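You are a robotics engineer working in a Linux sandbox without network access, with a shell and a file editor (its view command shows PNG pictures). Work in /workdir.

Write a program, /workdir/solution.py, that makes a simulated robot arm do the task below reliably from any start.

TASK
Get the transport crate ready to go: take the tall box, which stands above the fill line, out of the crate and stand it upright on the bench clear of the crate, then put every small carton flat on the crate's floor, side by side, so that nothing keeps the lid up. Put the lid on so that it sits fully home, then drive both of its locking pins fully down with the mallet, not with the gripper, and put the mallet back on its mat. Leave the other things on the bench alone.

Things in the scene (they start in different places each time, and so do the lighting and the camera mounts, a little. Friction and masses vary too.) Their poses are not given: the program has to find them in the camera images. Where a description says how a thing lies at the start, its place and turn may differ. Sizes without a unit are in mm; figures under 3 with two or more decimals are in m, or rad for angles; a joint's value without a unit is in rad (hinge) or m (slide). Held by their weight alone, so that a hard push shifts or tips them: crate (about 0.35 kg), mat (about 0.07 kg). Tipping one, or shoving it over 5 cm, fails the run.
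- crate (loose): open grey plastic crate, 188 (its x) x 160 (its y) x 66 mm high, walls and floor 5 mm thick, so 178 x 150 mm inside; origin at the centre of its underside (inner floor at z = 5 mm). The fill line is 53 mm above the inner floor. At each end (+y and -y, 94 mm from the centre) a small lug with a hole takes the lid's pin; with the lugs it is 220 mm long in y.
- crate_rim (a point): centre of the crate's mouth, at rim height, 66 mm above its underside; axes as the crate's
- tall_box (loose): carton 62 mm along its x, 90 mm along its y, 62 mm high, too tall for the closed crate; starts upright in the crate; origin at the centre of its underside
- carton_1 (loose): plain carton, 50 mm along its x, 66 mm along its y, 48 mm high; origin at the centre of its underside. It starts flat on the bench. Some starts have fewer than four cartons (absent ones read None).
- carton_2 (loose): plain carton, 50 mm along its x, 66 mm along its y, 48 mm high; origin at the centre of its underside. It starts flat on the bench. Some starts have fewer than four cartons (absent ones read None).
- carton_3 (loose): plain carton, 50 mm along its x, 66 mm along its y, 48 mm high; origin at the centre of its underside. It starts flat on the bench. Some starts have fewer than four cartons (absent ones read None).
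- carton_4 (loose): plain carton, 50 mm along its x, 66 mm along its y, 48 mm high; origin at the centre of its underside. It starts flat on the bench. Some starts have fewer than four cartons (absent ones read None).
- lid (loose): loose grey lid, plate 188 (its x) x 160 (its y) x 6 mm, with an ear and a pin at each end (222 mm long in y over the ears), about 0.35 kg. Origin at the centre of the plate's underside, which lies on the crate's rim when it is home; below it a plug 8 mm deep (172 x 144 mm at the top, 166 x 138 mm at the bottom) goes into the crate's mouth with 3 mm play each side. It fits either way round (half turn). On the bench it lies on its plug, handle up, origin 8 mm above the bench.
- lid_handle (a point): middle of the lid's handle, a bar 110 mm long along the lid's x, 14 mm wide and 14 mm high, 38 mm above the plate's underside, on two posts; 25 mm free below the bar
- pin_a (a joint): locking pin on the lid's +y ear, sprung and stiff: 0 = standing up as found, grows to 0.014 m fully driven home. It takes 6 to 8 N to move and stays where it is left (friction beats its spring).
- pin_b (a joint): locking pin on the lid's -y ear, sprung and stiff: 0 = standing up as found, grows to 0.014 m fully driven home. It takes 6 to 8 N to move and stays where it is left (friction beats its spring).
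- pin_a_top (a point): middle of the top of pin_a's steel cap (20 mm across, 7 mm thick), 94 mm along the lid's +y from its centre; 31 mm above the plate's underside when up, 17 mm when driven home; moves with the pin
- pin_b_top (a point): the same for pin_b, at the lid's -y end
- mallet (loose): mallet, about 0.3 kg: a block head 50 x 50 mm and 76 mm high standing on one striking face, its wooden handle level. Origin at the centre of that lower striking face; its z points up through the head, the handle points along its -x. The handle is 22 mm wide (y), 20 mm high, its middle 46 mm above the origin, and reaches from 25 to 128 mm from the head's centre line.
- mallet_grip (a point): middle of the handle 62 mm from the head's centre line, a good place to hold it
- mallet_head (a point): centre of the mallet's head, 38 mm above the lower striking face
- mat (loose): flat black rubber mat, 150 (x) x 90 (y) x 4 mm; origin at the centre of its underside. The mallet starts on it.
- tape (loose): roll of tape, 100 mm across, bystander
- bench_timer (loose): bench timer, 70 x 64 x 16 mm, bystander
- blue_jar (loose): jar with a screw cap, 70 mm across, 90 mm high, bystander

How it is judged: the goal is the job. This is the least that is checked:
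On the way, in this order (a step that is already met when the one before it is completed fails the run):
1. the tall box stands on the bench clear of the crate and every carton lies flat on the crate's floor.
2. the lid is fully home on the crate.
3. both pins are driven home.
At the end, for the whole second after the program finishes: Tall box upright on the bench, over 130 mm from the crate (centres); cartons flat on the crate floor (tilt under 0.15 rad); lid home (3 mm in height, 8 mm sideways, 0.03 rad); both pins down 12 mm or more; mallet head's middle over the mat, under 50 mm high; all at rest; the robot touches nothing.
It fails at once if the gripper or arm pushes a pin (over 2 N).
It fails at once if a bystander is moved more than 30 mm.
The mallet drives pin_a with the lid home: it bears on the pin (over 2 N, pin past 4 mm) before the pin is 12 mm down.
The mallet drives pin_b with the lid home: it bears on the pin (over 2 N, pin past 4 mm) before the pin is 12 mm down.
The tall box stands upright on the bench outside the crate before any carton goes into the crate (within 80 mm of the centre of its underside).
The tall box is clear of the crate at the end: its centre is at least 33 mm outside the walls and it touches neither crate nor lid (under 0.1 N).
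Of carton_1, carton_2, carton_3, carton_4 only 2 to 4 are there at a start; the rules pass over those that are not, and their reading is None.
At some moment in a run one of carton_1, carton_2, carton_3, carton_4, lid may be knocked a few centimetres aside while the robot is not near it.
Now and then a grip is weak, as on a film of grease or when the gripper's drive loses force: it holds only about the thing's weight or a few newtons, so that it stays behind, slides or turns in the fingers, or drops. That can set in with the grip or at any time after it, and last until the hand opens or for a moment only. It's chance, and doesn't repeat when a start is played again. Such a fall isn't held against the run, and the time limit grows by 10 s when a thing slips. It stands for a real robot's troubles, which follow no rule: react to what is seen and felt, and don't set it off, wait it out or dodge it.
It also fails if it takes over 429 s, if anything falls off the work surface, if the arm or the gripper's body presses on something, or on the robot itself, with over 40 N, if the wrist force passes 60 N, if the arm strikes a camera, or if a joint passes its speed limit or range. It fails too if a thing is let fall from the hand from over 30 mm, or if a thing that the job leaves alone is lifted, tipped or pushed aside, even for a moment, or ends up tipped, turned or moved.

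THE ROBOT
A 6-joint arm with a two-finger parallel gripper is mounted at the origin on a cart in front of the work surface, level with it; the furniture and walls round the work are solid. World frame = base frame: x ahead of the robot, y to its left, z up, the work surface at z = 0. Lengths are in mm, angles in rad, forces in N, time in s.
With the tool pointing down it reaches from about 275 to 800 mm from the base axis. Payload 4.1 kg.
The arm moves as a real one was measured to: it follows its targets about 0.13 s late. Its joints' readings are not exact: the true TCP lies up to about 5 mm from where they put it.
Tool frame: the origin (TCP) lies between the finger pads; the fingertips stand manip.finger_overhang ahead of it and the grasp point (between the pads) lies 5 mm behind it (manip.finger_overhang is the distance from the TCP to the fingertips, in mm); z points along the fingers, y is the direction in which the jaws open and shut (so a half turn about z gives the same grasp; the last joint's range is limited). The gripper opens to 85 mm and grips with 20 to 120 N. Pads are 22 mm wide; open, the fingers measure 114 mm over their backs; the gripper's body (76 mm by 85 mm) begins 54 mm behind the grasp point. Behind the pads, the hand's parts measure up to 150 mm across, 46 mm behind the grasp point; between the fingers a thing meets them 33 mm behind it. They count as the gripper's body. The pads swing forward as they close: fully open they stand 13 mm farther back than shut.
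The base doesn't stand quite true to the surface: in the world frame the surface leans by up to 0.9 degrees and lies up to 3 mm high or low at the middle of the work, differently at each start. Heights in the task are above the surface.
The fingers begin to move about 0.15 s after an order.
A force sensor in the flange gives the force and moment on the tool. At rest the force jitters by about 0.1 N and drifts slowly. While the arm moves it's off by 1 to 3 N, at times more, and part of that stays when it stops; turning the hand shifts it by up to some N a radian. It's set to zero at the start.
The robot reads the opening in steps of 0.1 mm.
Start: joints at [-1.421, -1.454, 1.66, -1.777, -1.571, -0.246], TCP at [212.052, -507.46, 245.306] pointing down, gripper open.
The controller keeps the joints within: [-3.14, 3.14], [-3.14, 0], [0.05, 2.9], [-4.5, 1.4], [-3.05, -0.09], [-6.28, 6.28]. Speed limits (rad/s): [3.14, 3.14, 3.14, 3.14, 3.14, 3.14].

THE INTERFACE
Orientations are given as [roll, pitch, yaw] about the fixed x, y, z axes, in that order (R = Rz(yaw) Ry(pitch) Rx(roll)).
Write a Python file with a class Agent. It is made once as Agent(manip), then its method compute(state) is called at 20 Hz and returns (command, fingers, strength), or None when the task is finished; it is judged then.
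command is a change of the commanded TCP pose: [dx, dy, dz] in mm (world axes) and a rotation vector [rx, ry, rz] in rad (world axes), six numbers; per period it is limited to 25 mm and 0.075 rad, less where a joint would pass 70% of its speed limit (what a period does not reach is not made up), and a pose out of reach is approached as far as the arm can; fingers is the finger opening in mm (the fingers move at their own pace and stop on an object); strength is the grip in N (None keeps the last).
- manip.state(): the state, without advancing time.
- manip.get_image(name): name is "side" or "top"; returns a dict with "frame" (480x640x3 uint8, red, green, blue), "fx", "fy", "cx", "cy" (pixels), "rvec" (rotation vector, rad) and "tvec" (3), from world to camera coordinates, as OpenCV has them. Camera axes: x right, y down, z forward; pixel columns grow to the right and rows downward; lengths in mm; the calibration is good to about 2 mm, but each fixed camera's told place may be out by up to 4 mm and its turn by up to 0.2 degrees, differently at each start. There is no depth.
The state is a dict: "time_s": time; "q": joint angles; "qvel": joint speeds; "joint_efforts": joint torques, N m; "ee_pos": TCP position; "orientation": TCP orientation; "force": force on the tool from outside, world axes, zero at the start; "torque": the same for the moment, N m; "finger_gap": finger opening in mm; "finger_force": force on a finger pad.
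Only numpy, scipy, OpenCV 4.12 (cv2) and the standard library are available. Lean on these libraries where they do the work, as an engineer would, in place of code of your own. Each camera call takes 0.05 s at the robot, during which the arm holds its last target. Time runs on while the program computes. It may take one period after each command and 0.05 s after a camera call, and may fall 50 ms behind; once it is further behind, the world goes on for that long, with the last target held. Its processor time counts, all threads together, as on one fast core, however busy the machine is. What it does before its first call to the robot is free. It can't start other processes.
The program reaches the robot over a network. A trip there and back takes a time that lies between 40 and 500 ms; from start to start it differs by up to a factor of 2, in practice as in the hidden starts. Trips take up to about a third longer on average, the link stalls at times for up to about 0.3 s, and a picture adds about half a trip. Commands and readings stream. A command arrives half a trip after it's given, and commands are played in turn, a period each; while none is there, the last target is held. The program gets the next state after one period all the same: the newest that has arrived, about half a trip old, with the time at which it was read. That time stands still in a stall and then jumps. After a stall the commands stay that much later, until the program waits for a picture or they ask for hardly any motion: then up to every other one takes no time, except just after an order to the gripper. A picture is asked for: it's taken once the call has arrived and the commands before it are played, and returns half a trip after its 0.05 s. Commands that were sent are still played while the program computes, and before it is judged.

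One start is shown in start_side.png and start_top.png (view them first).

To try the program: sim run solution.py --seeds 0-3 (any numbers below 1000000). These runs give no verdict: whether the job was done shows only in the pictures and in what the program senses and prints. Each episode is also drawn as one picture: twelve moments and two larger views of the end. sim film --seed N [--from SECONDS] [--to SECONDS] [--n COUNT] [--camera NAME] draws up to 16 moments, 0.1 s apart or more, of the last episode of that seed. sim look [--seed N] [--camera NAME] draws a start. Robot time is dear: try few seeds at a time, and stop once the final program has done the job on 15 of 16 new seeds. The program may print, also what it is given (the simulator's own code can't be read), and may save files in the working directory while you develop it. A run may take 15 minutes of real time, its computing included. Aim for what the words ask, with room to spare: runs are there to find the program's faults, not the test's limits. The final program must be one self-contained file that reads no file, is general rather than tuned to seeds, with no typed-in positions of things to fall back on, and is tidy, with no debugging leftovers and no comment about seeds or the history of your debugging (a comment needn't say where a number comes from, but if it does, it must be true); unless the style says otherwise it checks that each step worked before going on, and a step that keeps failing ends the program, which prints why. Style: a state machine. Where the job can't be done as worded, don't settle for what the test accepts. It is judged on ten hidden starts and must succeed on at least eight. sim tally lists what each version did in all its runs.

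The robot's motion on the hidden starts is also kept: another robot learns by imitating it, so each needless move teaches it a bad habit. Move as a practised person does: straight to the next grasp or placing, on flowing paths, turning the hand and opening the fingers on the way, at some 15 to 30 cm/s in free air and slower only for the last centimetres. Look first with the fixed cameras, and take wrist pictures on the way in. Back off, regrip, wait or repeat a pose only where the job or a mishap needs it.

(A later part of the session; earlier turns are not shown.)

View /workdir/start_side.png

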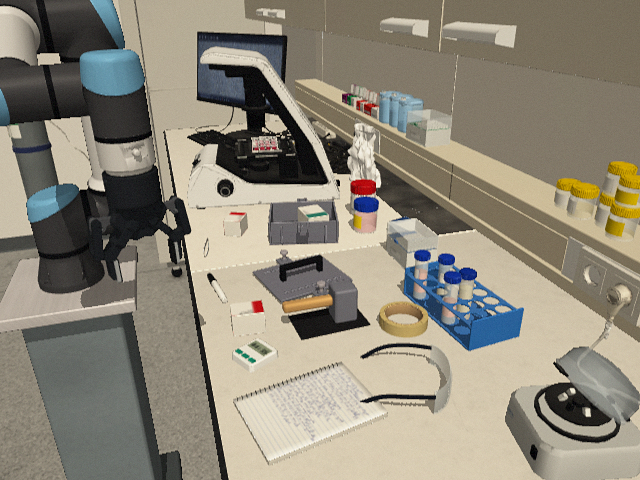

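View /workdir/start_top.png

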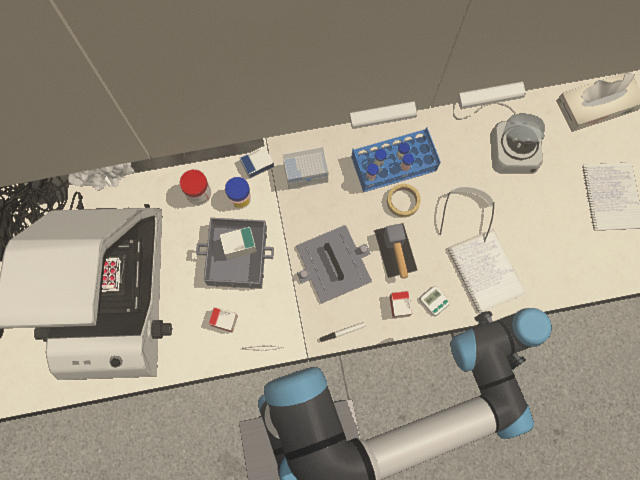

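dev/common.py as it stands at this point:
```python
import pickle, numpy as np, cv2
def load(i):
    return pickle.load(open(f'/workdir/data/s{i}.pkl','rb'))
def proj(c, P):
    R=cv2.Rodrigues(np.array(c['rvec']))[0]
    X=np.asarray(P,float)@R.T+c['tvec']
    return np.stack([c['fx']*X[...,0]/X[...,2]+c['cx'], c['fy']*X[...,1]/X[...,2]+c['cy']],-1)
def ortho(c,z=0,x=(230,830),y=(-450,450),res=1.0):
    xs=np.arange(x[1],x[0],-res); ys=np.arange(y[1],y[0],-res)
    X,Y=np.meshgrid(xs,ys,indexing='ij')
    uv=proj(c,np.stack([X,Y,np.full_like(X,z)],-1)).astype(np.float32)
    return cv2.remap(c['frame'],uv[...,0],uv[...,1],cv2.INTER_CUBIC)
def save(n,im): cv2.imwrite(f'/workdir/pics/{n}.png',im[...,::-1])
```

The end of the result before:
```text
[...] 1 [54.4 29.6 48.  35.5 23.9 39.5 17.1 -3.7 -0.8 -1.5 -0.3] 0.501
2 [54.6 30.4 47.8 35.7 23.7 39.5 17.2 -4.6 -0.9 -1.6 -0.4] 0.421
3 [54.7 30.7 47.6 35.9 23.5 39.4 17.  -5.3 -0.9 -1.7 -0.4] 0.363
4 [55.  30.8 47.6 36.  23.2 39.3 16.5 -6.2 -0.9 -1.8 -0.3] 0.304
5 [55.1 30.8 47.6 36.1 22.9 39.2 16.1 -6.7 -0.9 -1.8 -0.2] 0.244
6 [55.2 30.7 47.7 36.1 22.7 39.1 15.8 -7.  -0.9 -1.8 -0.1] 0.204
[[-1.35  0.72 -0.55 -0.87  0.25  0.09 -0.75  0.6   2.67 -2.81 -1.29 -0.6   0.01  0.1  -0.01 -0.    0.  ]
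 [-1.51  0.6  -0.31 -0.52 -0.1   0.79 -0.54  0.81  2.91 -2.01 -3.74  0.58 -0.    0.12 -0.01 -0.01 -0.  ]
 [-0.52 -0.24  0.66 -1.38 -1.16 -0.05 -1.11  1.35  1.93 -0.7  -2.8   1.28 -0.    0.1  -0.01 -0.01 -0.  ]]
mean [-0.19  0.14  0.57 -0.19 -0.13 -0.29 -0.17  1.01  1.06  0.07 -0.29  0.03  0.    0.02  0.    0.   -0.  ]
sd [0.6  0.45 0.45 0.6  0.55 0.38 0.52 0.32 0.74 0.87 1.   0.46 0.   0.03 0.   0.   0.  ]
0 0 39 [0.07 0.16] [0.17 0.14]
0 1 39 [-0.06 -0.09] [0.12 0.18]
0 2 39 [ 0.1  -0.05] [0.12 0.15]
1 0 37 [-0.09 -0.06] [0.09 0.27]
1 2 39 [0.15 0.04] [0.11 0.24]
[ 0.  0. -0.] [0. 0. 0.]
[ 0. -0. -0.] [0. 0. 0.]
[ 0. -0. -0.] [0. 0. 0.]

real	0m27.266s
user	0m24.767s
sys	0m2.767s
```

```bash
mkdir -p /workdir/parts; cd /workdir/parts; cat > a_geometry.py <<'E'
from collections import deque, namedtuple
from dataclasses import dataclass
from enum import Enum, auto
from itertools import product

import cv2
import numpy as np
from scipy.spatial.transform import Rotation

cv2.setNumThreads(1)

# ---------------------------------------------------------------------------
# Poses and solids. Lengths in mm, poses as 4 x 4 matrices. Unless a name says
# otherwise they are in the bench frame, whose z = 0 is the true work surface.
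# ---------------------------------------------------------------------------

UP = np.array([0.0, 0.0, 1.0])


def pose_of(position=(0, 0, 0), rotvec=(0, 0, 0)):
    pose = np.eye(4)
    pose[:3, :3] = cv2.Rodrigues(np.array(rotvec, float))[0]
    pose[:3, 3] = position
    return pose


def flat_pose(x, y, z, yaw):
    return pose_of((x, y, z), (0, 0, yaw))


def nudged(pose, shift, rotvec=(0, 0, 0)):
    """The pose shifted, and turned about its own origin, along the outer axes."""
    result = pose_of(pose[:3, 3] + shift, rotvec)
    result[:3, :3] = result[:3, :3] @ pose[:3, :3]
    return result


def apply(pose, points):
    return np.asarray(points, float) @ pose[:3, :3].T + pose[:3, 3]


def turn_between(a, b):
    return Rotation.from_matrix(b[:3, :3] @ a[:3, :3].T).as_rotvec()


def yaw_of(pose):
    return np.arctan2(pose[1, 0], pose[0, 0])


def unit(vectors):
    return vectors / (np.linalg.norm(vectors, axis=-1, keepdims=True) + 1e-9)


def steps(reach, step):
    """Evenly spaced values from -reach to reach, zero among them."""
    count = int(round(reach / step))
    return np.arange(-count, count + 1) * step


class Solid(namedtuple("Solid", "centre axes half colour")):
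    """A set of coloured boxes."""

    @staticmethod
    def of(*boxes):
        """From boxes given as (x range, y range, z range, colour)."""
        spans = np.array([box[:3] for box in boxes], float)
        return Solid(spans.mean(2), np.tile(np.eye(3), (len(boxes), 1, 1)),
                     np.ptp(spans, axis=2) / 2, np.array([box[3] for box in boxes], float))

    @staticmethod
    def union(solids):
        return Solid(*(np.concatenate(field) for field in zip(*solids)))

    def at(self, pose):
        return self._replace(centre=apply(pose, self.centre), axes=pose[:3, :3] @ self.axes)

    def only(self, keep):
        return Solid(*(field[keep] for field in self))

    def corners(self):
        signs = np.array(list(product((-1, 1), repeat=3)))
        return self.centre[:, None] + (signs * self.half[:, None]) @ self.axes.transpose(0, 2, 1)

    def edge_points(self, spacing, inset=0.0):
        """Points along the boxes' edges, and the edges' directions."""
        points, directions = [], []
        for centre, axes, half, _ in zip(*self):
            for k in range(3):
                if half[k] > inset:
                    reach = half[k] - inset
                    along = np.linspace(-reach, reach, int(2 * reach / spacing) + 2)
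                    local = np.roll(list(product(along, (-half[k - 2], half[k - 2]),
                                                 (-half[k - 1], half[k - 1]))), k, axis=1)
                    points.append(centre + local @ axes.T)
                    directions.append(np.tile(axes[:, k], (len(local), 1)))
        return np.concatenate(points), np.concatenate(directions)

    def distance(self, points):
        """Signed distance from each point to the nearest box."""
        local = (points.reshape(-1, 3)[None] - self.centre[:, None]) @ self.axes
        beyond = np.abs(local) - self.half[:, None]
        signed = np.linalg.norm(np.maximum(beyond, 0), axis=2) + np.minimum(beyond.max(2), 0)
        return signed.min(0).reshape(points.shape[:-1])

    def trace(self, eye, rays):
        """Range and shaded colour of what each unit ray meets first: a box or the bench."""
        middle = unit(rays.mean(0))
        offset = self.centre - eye
        spread = np.linalg.norm(rays - middle, axis=1).max() * np.linalg.norm(offset, axis=1)
        near = self.only(np.linalg.norm(np.cross(offset, middle), axis=1)
                         < spread + np.linalg.norm(self.half, axis=1))
        inverse = 1 / (near.axes.transpose(2, 0, 1) @ rays.T + 1e-12).astype(np.float32)
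        start = np.einsum("mi,mij->jm", eye - near.centre, near.axes)[..., None].astype(np.float32)
        slack = near.half.T[..., None].astype(np.float32) * np.abs(inverse)
        enter, leave = -start * inverse - slack, -start * inverse + slack
        ranges = np.where(enter.max(0) <= leave.min(0), enter.max(0), np.inf)
        box, ray = ranges.argmin(0), np.arange(len(rays))
        level = np.abs(near.axes[box, 2, enter[:, box, ray].argmax(0)])
        colour = near.colour[box] * (SIDE_SHADE + (1 - SIDE_SHADE) * level)[:, None]
        colour[np.isinf(ranges[box, ray])] = WHITE
        return ranges[box, ray], colour


# ---------------------------------------------------------------------------
# The things. Colours are those of a level face, relative to the bench's.
# ---------------------------------------------------------------------------

WHITE, GREY, BLACK, STEEL = (1, 1, 1), (.52, .52, .52), (.13, .13, .13), (.72, .72, .72)
RED, GREEN, WOOD = (.9, .1, .12), (.25, .6, .52), (.95, .68, .4)
UNKNOWN = (np.nan,) * 3
SIDE_SHADE = 0.5

CRATE_INSIDE = np.array([178, 150])
CRATE_FLOOR, CRATE_RIM = 5, 66
LID_PLUG, LID_BAR = 8, 38
PIN_Y, PIN_TOP, PIN_STROKE = 94, 31, 14
MAT_HEIGHT = 4
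MALLET_GRIP = np.array([-62.0, 0.0, 46.0])


class Shape:
    """A thing's solid in its own frame, with the edge points by which it is recognised."""

    def __init__(self, name, spacing, *boxes):
        self.name = name
        self.solid = Solid.of(*boxes)
        self.points, self.directions = self.solid.edge_points(spacing, inset=4)
        self.outline = self.solid.edge_points(10)[0]
        self.size = np.ptp(self.outline, axis=0)
        self.middle = self.outline.min(0) + self.size / 2


def printed_box(name, width, length, height, ink):
    """A white box with a band of ink across one end of its top, and one inked side."""
    x, y = width / 2, length / 2
    return Shape(name, 6,
                 ((-x, x), (-y, y), (0, height), WHITE),
                 ((.7 - x, x - .7), (y - .3 * length, y - .7), (height - .1, height + .1), ink),
                 ((-x - .1, -x + .1), (.7 - y, y - .7), (.7, height - .7), ink))


def mirrored(x, y, z, colour, axis):
    """A box and its mirror image along x (axis 0) or y (axis 1)."""
    other = [x, y, z, colour]
    other[axis] = (-other[axis][1], -other[axis][0])
    return (x, y, z, colour), tuple(other)


CARTON = printed_box("carton", 50, 66, 48, RED)
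TALL_BOX = printed_box("tall box", 62, 90, 62, GREEN)
CRATE = Shape("crate", 12,
              ((-94, 94), (-80, 80), (0, CRATE_FLOOR), GREY),
              *mirrored((89, 94), (-80, 80), (0, CRATE_RIM), GREY, 0),
              *mirrored((-94, 94), (75, 80), (0, CRATE_RIM), GREY, 1),
              *mirrored((-16, 16), (105, 110), (58, CRATE_RIM), GREY, 1),
              *mirrored((11, 16), (80, 110), (58, CRATE_RIM), GREY, 1),
              *mirrored((-16, -11), (80, 110), (58, CRATE_RIM), GREY, 1))
LID = Shape("lid", 10,
            ((-94, 94), (-80, 80), (0, 6), GREY),
            ((-85, 85), (-71, 71), (-LID_PLUG, 0), GREY),
            ((-55, 55), (-7, 7), (LID_BAR - 7, LID_BAR + 7), BLACK),
            *mirrored((41, 55), (-7, 7), (6, LID_BAR - 7), BLACK, 0),
            *mirrored((-17, 17), (80, 111), (0, 6), GREY, 1),
            *mirrored((-9, 9), (PIN_Y - 9, PIN_Y + 9), (PIN_TOP - 7, PIN_TOP), STEEL, 1))
MALLET = Shape("mallet", 7,
               ((-24.5, 24.5), (-24.5, 24.5), (0, 75.5), (.45, .45, .45)),
               ((-127, -24.5), (-10.5, 10.5), (36.5, 55.5), WOOD))
MAT = Shape("mat", 12, ((-75, 75), (-45, 45), (0, MAT_HEIGHT), BLACK))


@dataclass(eq=False)
class Thing:
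    shape: Shape
    pose: np.ndarray

    @property
    def solid(self):
        return self.shape.solid.at(self.pose)

    @property
    def middle(self):
        return apply(self.pose, self.shape.middle)


# ---------------------------------------------------------------------------
# The robot
# ---------------------------------------------------------------------------

# Denavit-Hartenberg table of the arm: d, a, alpha. The last row ends at the TCP.
LINKS = ((163, 0, np.pi / 2), (0, -425, 0), (0, -392, 0),
         (134, 0, np.pi / 2), (100, 0, -np.pi / 2), (259.4, 0, 0))
FULL_OPENING = 85
FINGER_OVERHANG = 14


def link_frames(q):
    """The frame after each joint, in the base frame; the last is the tool's."""
    frame, frames = np.diag([-1.0, -1.0, 1.0, 1.0]), []
    for angle, (d, a, alpha) in zip(q, LINKS):
        c, s, ca, sa = np.cos(angle), np.sin(angle), np.cos(alpha), np.sin(alpha)
        frame = frame @ [[c, -s * ca, s * sa, a * c], [s, c * ca, -c * sa, a * s],
                         [0, sa, ca, d], [0, 0, 0, 1]]
        frames.append(frame)
    frames[-1] = frame @ flat_pose(0, 0, 0, -np.pi / 2)
    return np.array(frames)


def joints_for(tool, q):
    """Joint angles for a tool pose in the base frame, by Newton steps from q."""
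    for _ in range(8):
        frames = link_frames(q)
        error = np.r_[tool[:3, 3] - frames[-1, :3, 3], turn_between(frames[-1], tool)]
        if np.abs(error[:3]).max() < 1 and np.abs(error[3:]).max() < 0.005:
            break
        joints = np.concatenate([[np.eye(4)], frames[:-1]])
        axes = joints[:, :3, 2]
        jacobian = np.c_[np.cross(axes, frames[-1, :3, 3] - joints[:, :3, 3]), axes].T
        step = np.linalg.solve(jacobian, error)
        q = q + step / max(1, np.abs(step).max() / 0.6)
    return q


def fingertip_reach(gap):
    """How far the fingertips stand ahead of the TCP: they swing back as the hand opens."""
    return FINGER_OVERHANG - 57.2 + np.sqrt(57.5 ** 2 - (gap / 2 - 5.7) ** 2)


def hand_solid(gap):
    """The gripper in the tool frame: fingers, their linkage in two steps, and the body."""
    y, tip = gap / 2, fingertip_reach(gap)
    return Solid.of(*mirrored((-11, 11), (y, y + 14.5), (tip - 34, tip), UNKNOWN, 1),
                    *mirrored((-14, 14), (y, y + 24), (tip - 44, tip - 34), UNKNOWN, 1),
                    *mirrored((-19, 19), (y - 8, max(y + 33, 66)), (-105, tip - 44), UNKNOWN, 1),
                    ((-38, 38), (-43, 43), (-160, -59), UNKNOWN))


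def arm_solid(frames, gap):
    """Generous boxes round the links and the hand."""
    links = (((-65, 490), (-62, 62), (-65, 205)), ((-45, 450), (-52, 52), (-58, 58)),
             ((-43, 43), (-134, 43), (-60, 60)), ((-43, 43), (-43, 100), (-60, 100)))
    return Solid.union([Solid.of((*box, UNKNOWN)).at(frame) for box, frame in zip(links, frames[1:])]
                       + [hand_solid(gap).at(frames[-1])])


def cap_rings():
    """Three rings that outline a blue wrist cap: its top, its shoulder and its slanted base."""
    angle = np.linspace(0, 2 * np.pi, 48, endpoint=False)
    c, s = np.cos(angle), np.sin(angle)
    return np.array([np.c_[30.5 * c - 2.1, 30.5 * s, np.full(48, 55.4)],
                     np.c_[36.1 * c - 2.1, 36.1 * s, np.full(48, 48.3)],
                     np.c_[39.2 * c - 0.5, 39.2 * s, 23.0 - 15.9 * c]])


CAP_RINGS = cap_rings()


def cap_poses(frames):
    """Poses of the three wrist caps: z out through the top, x towards the deep side."""
    origins, axes = frames[:, :3, 3], frames[:, :3, 2]
    poses = np.tile(np.eye(4), (3, 1, 1))
    poses[:, :3, 0] = unit(origins[2] - origins[1]), axes[2], axes[3]
    poses[:, :3, 2] = -axes[2:5]
    poses[:, :3, 1] = np.cross(poses[:, :3, 2], poses[:, :3, 0])
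    poses[:, :3, 3] = origins[2:5] + axes[2:5] * [[7.0], [0.6], [0.0]]
    return poses


E
cat > b_vision.py <<'E'
# ---------------------------------------------------------------------------
# Seeing: model edges are matched to the pictures along their normals
# ---------------------------------------------------------------------------

# Red, green, blue -> brightness and two colour differences, the latter stressed.
TONES = np.array([[.3, .59, .11], [1.2, -1.2, 0], [.4, .4, -.8]], np.float32)
TAP_STEP = 0.5
TAP_OFFSETS = (np.arange(8) - 3.5) * TAP_STEP
# The part of the bench that is searched: within the arm's reach and ahead of its cart.
REACH = (285, 790)
AREA_X, AREA_Y = (240, 840), (-640, 460)


class Camera(namedtuple("Camera", "pose focal centre")):
    """A pinhole camera; its pose takes camera coordinates to the bench frame."""

    @property
    def eye(self):
        return self.pose[:3, 3]

    def project(self, points):
        local = (points - self.eye) @ self.pose[:3, :3]
        return local[..., :2] / local[..., 2:] * self.focal + self.centre

    def rays(self, pixels):
        flat = (pixels - self.centre) / self.focal
        return unit(np.concatenate([flat, np.ones_like(flat[..., :1])], -1) @ self.pose[:3, :3].T)

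    def point_at(self, pixels, height):
        rays = self.rays(pixels)
        return self.eye + rays * (height - self.eye[2]) / rays[..., 2:]


def area_grid(step, height=0.0):
    x, y = np.meshgrid(np.arange(*AREA_X, step), np.arange(*AREA_Y, step), indexing="ij")
    return np.stack([x, y, np.full(x.shape, height)], -1)


def sample(image, pixels):
    return cv2.remap(image, pixels.astype(np.float32), None, cv2.INTER_LINEAR)


class View:
    """A picture, white-balanced on the bench, with its camera and the arm as it stood."""

    def __init__(self, name, frame, camera, arm):
        self.name, self.camera, self.arm = name, camera, arm
        colours = sample(frame, camera.project(area_grid(15))).reshape(-1, 3)
        brightness = colours.sum(1)
        low, high = np.percentile(brightness, (70, 90))
        white = colours[(brightness >= low) & (brightness <= high)].mean(0)
        self.rgb = cv2.transform(frame.astype(np.float32), np.diag(1 / white))
        self.tones = cv2.transform(self.rgb, TONES)
        self._slopes = None

    @property
    def slopes(self):
        """The tones' blurred gradients along columns and rows; a unit step peaks near 1."""
        if self._slopes is None:
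            soft = cv2.GaussianBlur(self.tones, (5, 5), 0.9)
            self._slopes = [cv2.Sobel(soft, -1, k, 1 - k, ksize=1, scale=1.6) for k in (1, 0)]
        return self._slopes

    def patches(self, colour, height):
        """Blobs of a colour as if lying level at a height: centre, yaw, length and width."""
        grid = area_grid(2, height)
        r, g, b = cv2.split(sample(self.rgb, self.camera.project(grid)))
        if colour is RED:
            mask = (r - np.maximum(g, b) > 0.4 * r) & (r > 0.2) & (g < 1.3 * b + 0.05)
        elif colour is GREEN:
            mask = (g - r > 0.3 * g) & (g > b) & (g > 0.2)
        elif colour is WOOD:
            mask = (r - b > 0.3 * r) & (g < 0.82 * r) & (g > 1.15 * b) & (r > 0.3)
        else:
            around = cv2.morphologyEx(g, cv2.MORPH_CLOSE, np.ones((19, 19)))
            mask = (g < 0.6 * around) & (around < 0.85)
        mask = cv2.morphologyEx(mask.astype(np.uint8), cv2.MORPH_OPEN, np.ones((3, 3)))
        for contour in cv2.findContours(mask, cv2.RETR_EXTERNAL, cv2.CHAIN_APPROX_NONE)[0]:
            points = grid[contour[:, 0, 1], contour[:, 0, 0], :2].astype(np.float32)
            centre, sides, degrees = cv2.minAreaRect(points)
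            yaw = np.radians(degrees + 90 * (sides[1] > sides[0]))
            yield np.array(centre), yaw, max(sides) + 2, min(sides) + 2


def edge_offsets(view, pixels, normals, taps, reach):
    """How far along its normal each expected run of colour steps is found, and how strongly."""
    shifts = steps(reach + 1.5, TAP_STEP)
    along = np.arange(len(shifts) + len(TAP_OFFSETS) - 1) * TAP_STEP + shifts[0] + TAP_OFFSETS[0]
    profile = sample(view.tones, pixels[:, None] + along[:, None] * normals[:, None])
    windows = np.lib.stride_tricks.sliding_window_view(np.diff(profile, axis=1), taps.shape[1], 1)
    response = np.einsum("nsct,ntc->ns", windows, taps) / (taps ** 2).sum((1, 2))[:, None]
    response = cv2.filter2D(response, -1, np.array([[.5, 1, 1, 1, .5]]))
    preferred = response * (np.abs(shifts) <= reach) * (1 - 0.3 * (shifts / reach) ** 2)
    best = preferred.argmax(1)
    peak = response[np.arange(len(best)), best]
    weights = np.maximum(response - peak[:, None] / 2, 0) * (np.abs(shifts - shifts[best, None]) < 1.7)
    return weights @ shifts / (weights.sum(1) + 1e-9), peak


class Edges:
    """A thing's edge points that show in one view, and the colour steps expected across them."""

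    def __init__(self, view, shape, pose, others):
        self.view, camera = view, view.camera
        world = Solid.union([shape.solid.at(pose), view.arm] + [thing.solid for thing in others])
        self.points, self.directions = shape.points, shape.directions
        towards = apply(pose, self.points) - camera.eye
        keep = world.trace(camera.eye, unit(towards))[0] > np.linalg.norm(towards, axis=1) - 1
        self.points, self.directions = self.points[keep], self.directions[keep]
        self.taps = np.zeros((0, len(TAP_OFFSETS) - 1, 3))
        if keep.any():
            pixels, normals = self.in_picture(pose)
            rays = camera.rays(pixels[:, None] + TAP_OFFSETS[:, None] * normals[:, None])
            colours = world.trace(camera.eye, rays.reshape(-1, 3))[1].reshape(rays.shape)
            taps = np.diff(colours @ TONES.T, axis=1)
            keep = np.isfinite(taps).all((1, 2)) & (np.linalg.norm(taps[:, 3], axis=1) > 0.15)
            self.points, self.directions, self.taps = self.points[keep], self.directions[keep], taps[keep]
        self.step = self.taps[:, 2:5].sum(1)
        self.weight = np.minimum(np.linalg.norm(self.step, axis=1), 0.8)

    def in_picture(self, pose):
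        pixels = self.view.camera.project(apply(pose, self.points))
        along = self.view.camera.project(apply(pose, self.points + self.directions)) - pixels
        return pixels, unit(along[:, ::-1] * [1, -1])

    def coarse_support(self, pose, shifts):
        """Edge support for the pose under each of many level shifts."""
        some = slice(None, None, max(1, len(self.points) // 60))
        pixels, normals = (values[some] for values in self.in_picture(pose))
        points = apply(pose, self.points[some])
        rates = [self.view.camera.project(points + axis) - pixels for axis in np.eye(3)[:2]]
        moved = pixels + np.tensordot(shifts, rates, 1)
        step = self.step[some] / ((self.step[some] ** 2).sum(1, keepdims=True) + 1e-3)
        response = sum(np.einsum("snc,nc->sn", sample(slope, moved), (step * n[:, None]).astype(np.float32))
                       for slope, n in zip(self.view.slopes, normals.T))
        return np.clip(response, -0.2, 0.7) @ self.weight[some] * some.step

    def measure(self, pose, reach):
        """Offsets of the edges found, their weights, and their rates for a shift and a turn."""
        pixels, normals = self.in_picture(pose)
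        offsets, strength = edge_offsets(self.view, pixels, normals, self.taps, reach)
        points = apply(pose, self.points)
        rates = np.stack([((self.view.camera.project(points + axis) - pixels) * normals).sum(1)
                          for axis in np.eye(3)], 1)
        weights = self.weight * np.clip((strength - 0.1) / 0.3, 0, 1)
        return offsets, weights, np.c_[rates, np.cross(points - pose[:3, 3], rates)], normals


def robust_solve(rates, offsets, weights, scale, damping):
    """Damped least squares with Cauchy weights."""
    step = np.zeros(rates.shape[1])
    for widen in (2, 1.4, 1, 1):
        w = weights / (1 + ((offsets - rates @ step) / (scale * widen)) ** 2)
        step = np.linalg.solve(rates.T @ (rates * w[:, None]) + np.diag(damping), rates.T @ (w * offsets))
    return step


# A fit's score is the share of the expected edges that was found, its evidence their amount.
Fit = namedtuple("Fit", "pose score evidence")
LEVEL, FREE = [0, 1, 5], [0, 1, 2, 3, 4, 5]
DAMPING = np.array([.003, .003, .003, 10, 10, 10])


def visible_edges(shape, pose, views, others):
    edges = (Edges(view, shape, pose, others) for view in views)
    return [e for e in edges if len(e.points) >= 5]


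def refine(shape, pose, views, others, freedom=LEVEL, reaches=((3, 2), (1.5, 1.5))):
    """Fit a thing's pose to the views, from a guess that is within a few pixels."""
    for stage in reaches:
        edges = visible_edges(shape, pose, views, others)
        if not edges:
            return Fit(pose, 0.0, 0.0)
        for reach in stage:
            offsets, weights, rates, _ = map(np.concatenate, zip(*(e.measure(pose, reach) for e in edges)))
            step = np.zeros(6)
            step[freedom] = robust_solve(rates[:, freedom], offsets, weights, reach / 3, DAMPING[freedom])
            pose = nudged(pose, step[:3], step[3:])
    found = weights @ np.exp(-((offsets - rates @ step) / 1.2) ** 4)
    return Fit(pose, found / sum(e.weight.sum() for e in edges), found)


def search(shape, guesses, views, others, reach, turn, keep=2):
    """The best fit within a level distance and a turn of any of the guesses."""
    shifts = np.array(list(product(steps(reach, 5), repeat=2)))
    candidates = []
    for guess in guesses:
        edges = visible_edges(shape, guess, views, others)
        if edges:
            poses = [nudged(guess, 0, UP * yaw) for yaw in steps(turn, 14 / shape.size.max())]
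            support = np.array([sum(e.coarse_support(pose, shifts) for e in edges) for pose in poses])
            k, j = np.unravel_index(support.argmax(), support.shape)
            candidates.append((support[k, j] / (10 + sum(e.weight.sum() for e in edges)),
                               nudged(poses[k], np.r_[shifts[j], 0])))
    candidates.sort(key=lambda candidate: -candidate[0])
    fits = [refine(shape, pose, views, others) for _, pose in candidates[:keep]]
    return max(fits, key=lambda fit: fit.score, default=Fit(guesses[0], 0.0, 0.0))


def picture_shift(view, pixels, normals, taps, weights, reach):
    """The shift in the picture that lays an outline on its edges, or None if it is not plain."""
    shift = np.zeros(2)
    for r in (reach, (reach + 1.5) / 2, 1.5, 1.5):
        offsets, strength = edge_offsets(view, pixels + shift, normals, taps, r)
        found = weights * np.clip((strength - 0.1) / 0.3, 0, 1)
        shift += robust_solve(normals, offsets, found, r / 3, (.01, .01))
    found *= np.abs(offsets) < 1
    held = np.linalg.eigvalsh(normals.T @ (normals * found[:, None]))[0]
    return shift if found.sum() > 0.55 * weights.sum() and held > 4 else None


def cap_shift(view, pose, reach):
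    """Where a wrist cap shows, relative to where it is expected."""
    towards = unit((view.camera.eye - pose[:3, 3]) @ pose[:3, :3])
    if towards[2] < -0.3:
        return None
    base = CAP_RINGS[2]
    facing = unit(base[:, :2]) @ towards[:2] + 0.12 * towards[2] > -0.05
    points = view.camera.project(apply(pose, np.concatenate([*CAP_RINGS[:2], base[facing]])))
    hull = cv2.convexHull(points.astype(np.float32))[:, 0]
    hull = np.vstack([hull, hull[:1]])
    length = np.r_[0, np.cumsum(np.linalg.norm(np.diff(hull, axis=0), axis=1))]
    at = np.linspace(0, length[-1], 48, endpoint=False)
    pixels = np.stack([np.interp(at, length, coordinate) for coordinate in hull.T], 1)
    outwards = unit((np.roll(pixels, -1, 0) - np.roll(pixels, 1, 0))[:, ::-1] * [1, -1])
    taps = np.zeros((len(pixels), len(TAP_OFFSETS) - 1, 3))
    taps[:, 3, 1] = 0.4
    return picture_shift(view, pixels, outwards, taps, np.ones(len(pixels)), reach)


class Calibration:
    """Kalman estimate of what is out of true: both cameras, five joints and the surface."""

    CAMERAS = {"top": slice(0, 6), "side": slice(6, 12)}
    JOINTS, SURFACE = slice(12, 17), slice(17, 20)
    SPREAD = np.r_[([2.3] * 3 + [.002] * 3) * 2, [.0015] * 5, 2.5, .009, .009]
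    USUAL_JOINT_ERRORS = (.0005, .006, 0, -.002, .001)
    WORK_MIDDLE = np.array([550.0, 0.0, 0.0])

    def __init__(self):
        self.told = {}
        self.errors = np.zeros(20)
        self.errors[self.JOINTS] = self.USUAL_JOINT_ERRORS
        self.covariance = np.diag(self.SPREAD ** 2)

    def tell(self, name, image):
        pose = np.linalg.inv(pose_of(image["tvec"], image["rvec"]))
        self.told[name] = Camera(pose, np.array([image["fx"], image["fy"]]),
                                 np.array([image["cx"], image["cy"]]))

    def bench_from_base(self, errors):
        height, roll, pitch = errors[self.SURFACE]
        return pose_of(self.WORK_MIDDLE, (roll, pitch, 0)) @ pose_of(-self.WORK_MIDDLE - height * UP)

    def camera(self, name, errors=None):
        errors = self.errors if errors is None else errors
        told, error = self.told[name], errors[self.CAMERAS[name]]
        return told._replace(pose=self.bench_from_base(errors) @ nudged(told.pose, error[:3], error[3:]))

    def frames(self, q, errors=None):
        """Where the links truly are when the joints read q."""
        errors = self.errors if errors is None else errors
        return self.bench_from_base(errors) @ link_frames(q + np.r_[errors[self.JOINTS], 0])

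    def to_command(self, tool, q):
        """The pose to command so that the tool truly comes to a pose on the bench."""
        q = joints_for(tool, q)
        return link_frames(q)[-1] @ np.linalg.inv(self.frames(q)[-1]) @ tool

    def update(self, predict, measured, noise):
        """Take in measurements, one per row; those far from their prediction are left out."""
        expected = predict(self.errors)
        rates = np.stack([(predict(self.errors + step) - expected) / step.sum()
                          for step in np.diag(self.SPREAD / 20)], -1)
        start = self.errors
        for value, centre, rate in zip(measured, expected, rates):
            surprise = value - centre - rate @ (self.errors - start)
            inverse = np.linalg.inv(rate @ self.covariance @ rate.T + noise ** 2 * np.eye(len(value)))
            if surprise @ inverse @ surprise < 20:
                gain = self.covariance @ rate.T @ inverse
                self.errors = self.errors + gain @ surprise
                self.covariance = self.covariance - gain @ rate @ self.covariance

    def sight_caps(self, view, q, reach):
        """Tie a camera to the arm by the blue wrist caps in its picture."""
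        def predict(errors):
            caps = cap_poses(self.frames(q, errors)) @ [0, 0, 40, 1]
            return self.camera(view.name, errors).project(caps[:, :3])

        shifts = [cap_shift(view, pose, reach) for pose in cap_poses(self.frames(q))]
        if view.name == "side":
            shifts[1] = None
        seen = [k for k, shift in enumerate(shifts) if shift is not None]
        if seen:
            measured = predict(self.errors)[seen] + [shifts[k] for k in seen]
            self.update(lambda errors: predict(errors)[seen], measured, 0.2)

    def sight_things(self, points, side_pixels):
        """Find the surface from points of known height that both cameras have seen."""
        top_pixels = self.camera("top").project(points)

        def predict(errors):
            located = self.camera("top", errors).point_at(top_pixels, points[:, 2:])
            return self.camera("side", errors).project(located)

        self.update(predict, side_pixels, 0.35)


E
cat > /workdir/dev/t_vis.py <<'E'
import sys,time
from common import load,save,pickle
exec(open('../parts/a_geometry.py').read()+open('../parts/b_vision.py').read())
np.set_printoptions(linewidth=200,suppress=True,precision=2)
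def draw(view,things,box,k=5):
    a,b,c,e=box
    im=cv2.resize(np.clip(view.rgb[a:b,c:e]*225,0,255).astype(np.uint8),None,fx=k,fy=k,interpolation=0)
    for t in things:
        E=Edges(view,t.shape,t.pose,[o for o in things if o is not t])
        if len(E.points)==0: continue
        p,n=E.in_picture(t.pose); off,w,_,_=E.measure(t.pose,1.5)
        for pp,o,ww in zip(p,off,w):
            cv2.circle(im,tuple(np.round((pp-[c,a]+.5)*k-.5).astype(int)),1,(0,255,0) if ww>.05 and abs(o)<.7 else (255,0,255),-1)
    return im
def start(i):
    d,_,s=load(i); cal=Calibration(); V={}; q=s['q']
    t0=time.process_time()
    for n in d:
        cal.tell(n,d[n]); V[n]=View(n,d[n]['frame'],cal.camera(n),arm_solid(cal.frames(q),85))
        cal.sight_caps(V[n],q,7)
    for n in V: V[n].camera=cal.camera(n)
    top,side=V['top'],V['side']; things=[]; out=[]
    def add(sh,f):
        out.append(f'{sh.name}:{f.score:.2f}')
        if f.score>.6: things.append(Thing(sh,f.pose))
    for c,yaw,l,w in top.patches(GREEN,67):
        if 45<l<110 and w>15:
            add(TALL_BOX,search(TALL_BOX,[flat_pose(*c,5,yaw+a)@pose_of((0,-31,0)) for a in np.arange(4)*np.pi/2],[top],[],15,.15))
    b=things[0].pose
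    add(CRATE,search(CRATE,[flat_pose(*b[:2,3],0,a) for a in np.arange(6)*np.pi/6],[top],things,50,.26))
    for c,yaw,l,w in top.patches(BLACK,42):
        if 90<l<140 and w<35: add(LID,search(LID,[flat_pose(*c,8,yaw)],[top],things,10,.12))
    for c,yaw,l,w in top.patches(WOOD,52):
        if 80<l<125 and 12<w<35: add(MALLET,search(MALLET,[flat_pose(*c,4,yaw+a)@pose_of((76,0,0)) for a in (0,np.pi)],[top],things,5,.05))
    m=things[-1].pose
    add(MAT,search(MAT,[flat_pose(*m[:2,3],0,a) for a in np.arange(6)*np.pi/6],[top],things,60,.26))
    for c,yaw,l,w in top.patches(RED,48):
        if 35<l<90 and w<60 and np.hypot(*c)<790: add(CARTON,search(CARTON,[flat_pose(*c,0,yaw+a)@pose_of((0,-23,0)) for a in np.arange(4)*np.pi/2],[top],things,20,.4))
    t1=time.process_time()
    for t in things: 
        f=refine(t.shape,t.pose,[top],[o for o in things if o is not t]); t.pose=f.pose
    P=[];U=[];N=[]
    for t in things:
        E=Edges(side,t.shape,t.pose,[o for o in things if o is not t])
        sh=picture_shift(side,*E.in_picture(t.pose),E.taps,E.weight,5) if len(E.points)>5 else None
        if sh is not None: P.append(t.middle); U.append(side.camera.project(t.middle)+sh); N.append(t)
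    pix=[top.camera.project(t.middle) for t in things]
    cal.sight_things(np.array(P),np.array(U))
    for n in V: V[n].camera=cal.camera(n)
    for t,p in zip(things,pix): t.pose=nudged(t.pose,top.camera.point_at(p,t.middle[2])-t.middle)
    res=[(t.shape.name,u-side.camera.project(t.middle)) for t,u in zip(N,U)]
    print(i,' '.join(out),'%.2f %.2f'%(t1-t0,time.process_time()-t0),cal.errors[17:]*[1,1000,1000],len(N),len(things))
    return things,V,cal,res
if __name__=='__main__':
    R={};ims=[];ims2=[];ALL=[]
    for i in range(20):
        things,V,cal,res=start(i); ALL.append([(t.shape.name,t.pose) for t in things])
        for n,r in res: R.setdefault(n,[]).append(r)
        if i in (0,11): ims.append(draw(V['top'],things,(190,350,170,470),6)); ims2.append(draw(V['side'],things,(180,360,190,400),5))
    for n in R: print(n,len(R[n]),np.mean(R[n],0),np.std(R[n],0))
    save('f0',np.vstack(ims)); save('f1',np.hstack(ims2)); pickle.dump(ALL,open('all.pkl','wb'))
E
cd /workdir/dev; OMP_NUM_THREADS=1 OPENBLAS_NUM_THREADS=1 python3 t_vis.py
```

```text
0 tall box:0.71 crate:0.91 lid:0.18 lid:0.90 lid:0.20 lid:0.13 mallet:0.49 mat:0.00 carton:0.93 carton:0.94 carton:0.98 2.43 2.54 [  1.45 -11.89   3.47] 6 6
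1 tall box:0.79 crate:0.88 lid:0.15 lid:0.96 mallet:0.32 mat:0.00 carton:0.86 carton:0.95 1.02 1.13 [-1.28  3.95 -9.43] 5 5
2 tall box:0.93 crate:0.90 lid:0.33 lid:0.95 mallet:0.43 mat:0.00 carton:0.98 carton:0.93 0.60 0.72 [-3.04  0.    6.29] 5 5
3 tall box:0.77 crate:0.89 lid:0.18 lid:0.98 lid:0.31 lid:0.15 mallet:0.47 mat:0.00 carton:0.89 carton:0.95 carton:0.93 carton:0.93 0.67 0.79 [ 1.93 -8.01 -4.65] 7 7
4 tall box:0.80 crate:0.94 lid:0.17 lid:0.84 lid:0.22 mat:0.00 carton:0.99 carton:0.75 carton:0.99 0.47 0.56 [ 1.95  0.85 -8.95] 5 6
5 tall box:0.93 crate:0.90 lid:0.27 lid:0.95 lid:0.21 mallet:0.46 mat:0.00 carton:0.89 carton:0.94 carton:0.98 carton:0.89 0.77 0.90 [ -0.4  -13.19  -6.6 ] 7 7
6 tall box:0.73 crate:0.88 lid:0.32 lid:0.97 lid:0.14 lid:0.31 mallet:0.50 mat:0.00 carton:0.76 carton:0.96 carton:0.80 carton:0.88 0.60 0.71 [ 1.36 -9.8   4.07] 7 7
7 tall box:0.80 crate:0.95 lid:0.32 lid:0.14 lid:0.95 mallet:0.51 mat:0.00 carton:0.93 carton:0.96 0.58 0.68 [ 1.33 -1.14 -9.92] 5 5
8 tall box:0.81 crate:0.80 lid:0.33 lid:0.23 lid:0.20 lid:0.90 lid:0.15 mallet:0.51 mat:0.00 carton:0.98 carton:0.96 carton:0.94 carton:0.96 0.72 0.85 [-2.76  2.29 -9.61] 7 7
9 tall box:0.89 crate:0.95 lid:0.92 mallet:0.50 mat:0.00 carton:0.96 carton:0.96 0.54 0.65 [ 0.32  4.11 -9.8 ] 5 5
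10 tall box:0.68 crate:0.91 lid:0.15 lid:0.87 lid:0.18 mallet:0.47 mat:0.00 carton:0.91 carton:0.90 carton:0.99 carton:0.83 0.68 0.82 [  1.35  -6.52 -14.4 ] 7 7
11 tall box:0.64 crate:0.91 lid:0.18 lid:0.92 mallet:0.40 mat:0.00 carton:0.93 carton:0.97 0.43 0.56 [-1.87  3.68  1.84] 5 5
12 tall box:0.86 crate:0.86 lid:0.34 lid:0.26 lid:0.20 lid:0.98 lid:0.26 mallet:0.53 mat:0.00 carton:0.97 carton:0.98 carton:0.97 carton:0.57 0.87 0.98 [0.22 7.19 7.26] 6 6
13 tall box:0.68 crate:0.69 lid:0.16 lid:0.97 mallet:0.37 mat:0.00 carton:0.90 carton:0.93 carton:0.98 carton:0.95 0.64 0.78 [-0.98  3.94 -0.16] 7 7
14 tall box:0.66 crate:0.74 lid:0.18 lid:0.95 lid:0.23 mallet:0.43 mat:0.00 carton:0.97 carton:0.91 0.72 0.85 [-0.77  0.39 -5.52] 5 5
15 tall box:0.81 crate:0.92 lid:0.12 lid:0.14 lid:0.85 mallet:0.42 mat:0.00 carton:0.94 carton:0.96 0.55 0.64 [ -1.86 -10.84  -6.83] 5 5
16 tall box:0.84 crate:0.90 lid:0.32 lid:0.92 lid:0.12 mallet:0.40 mat:0.00 carton:0.99 carton:0.96 carton:0.95 0.67 0.80 [ 0.16  7.02 -3.6 ] 6 6
17 tall box:0.72 crate:0.87 lid:0.17 lid:0.16 lid:0.87 lid:0.16 lid:0.19 mallet:0.54 mat:0.00 carton:0.88 carton:0.76 carton:0.81 0.68 0.80 [  0.49 -11.66  -1.74] 6 6
18 tall box:0.74 crate:0.85 lid:0.35 lid:0.17 lid:0.19 lid:0.95 mallet:0.42 mat:0.00 carton:0.98 carton:0.93 carton:0.92 carton:0.97 0.64 0.77 [ 0.77 -3.26  8.97] 7 7
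19 tall box:0.71 crate:0.48 lid:0.24 lid:0.22 lid:0.97 lid:0.22 lid:0.18 mallet:0.41 mat:0.00 carton:0.99 carton:0.98 carton:0.98 0.61 0.70 [-0.29 -8.66  1.84] 4 5
tall box 19 [-0.05 -0.14] [0.18 0.18]
crate 19 [-0.12  0.17] [0.29 0.16]
lid 19 [0.01 0.16] [0.22 0.11]
carton 60 [ 0.03 -0.05] [0.14 0.12]
```

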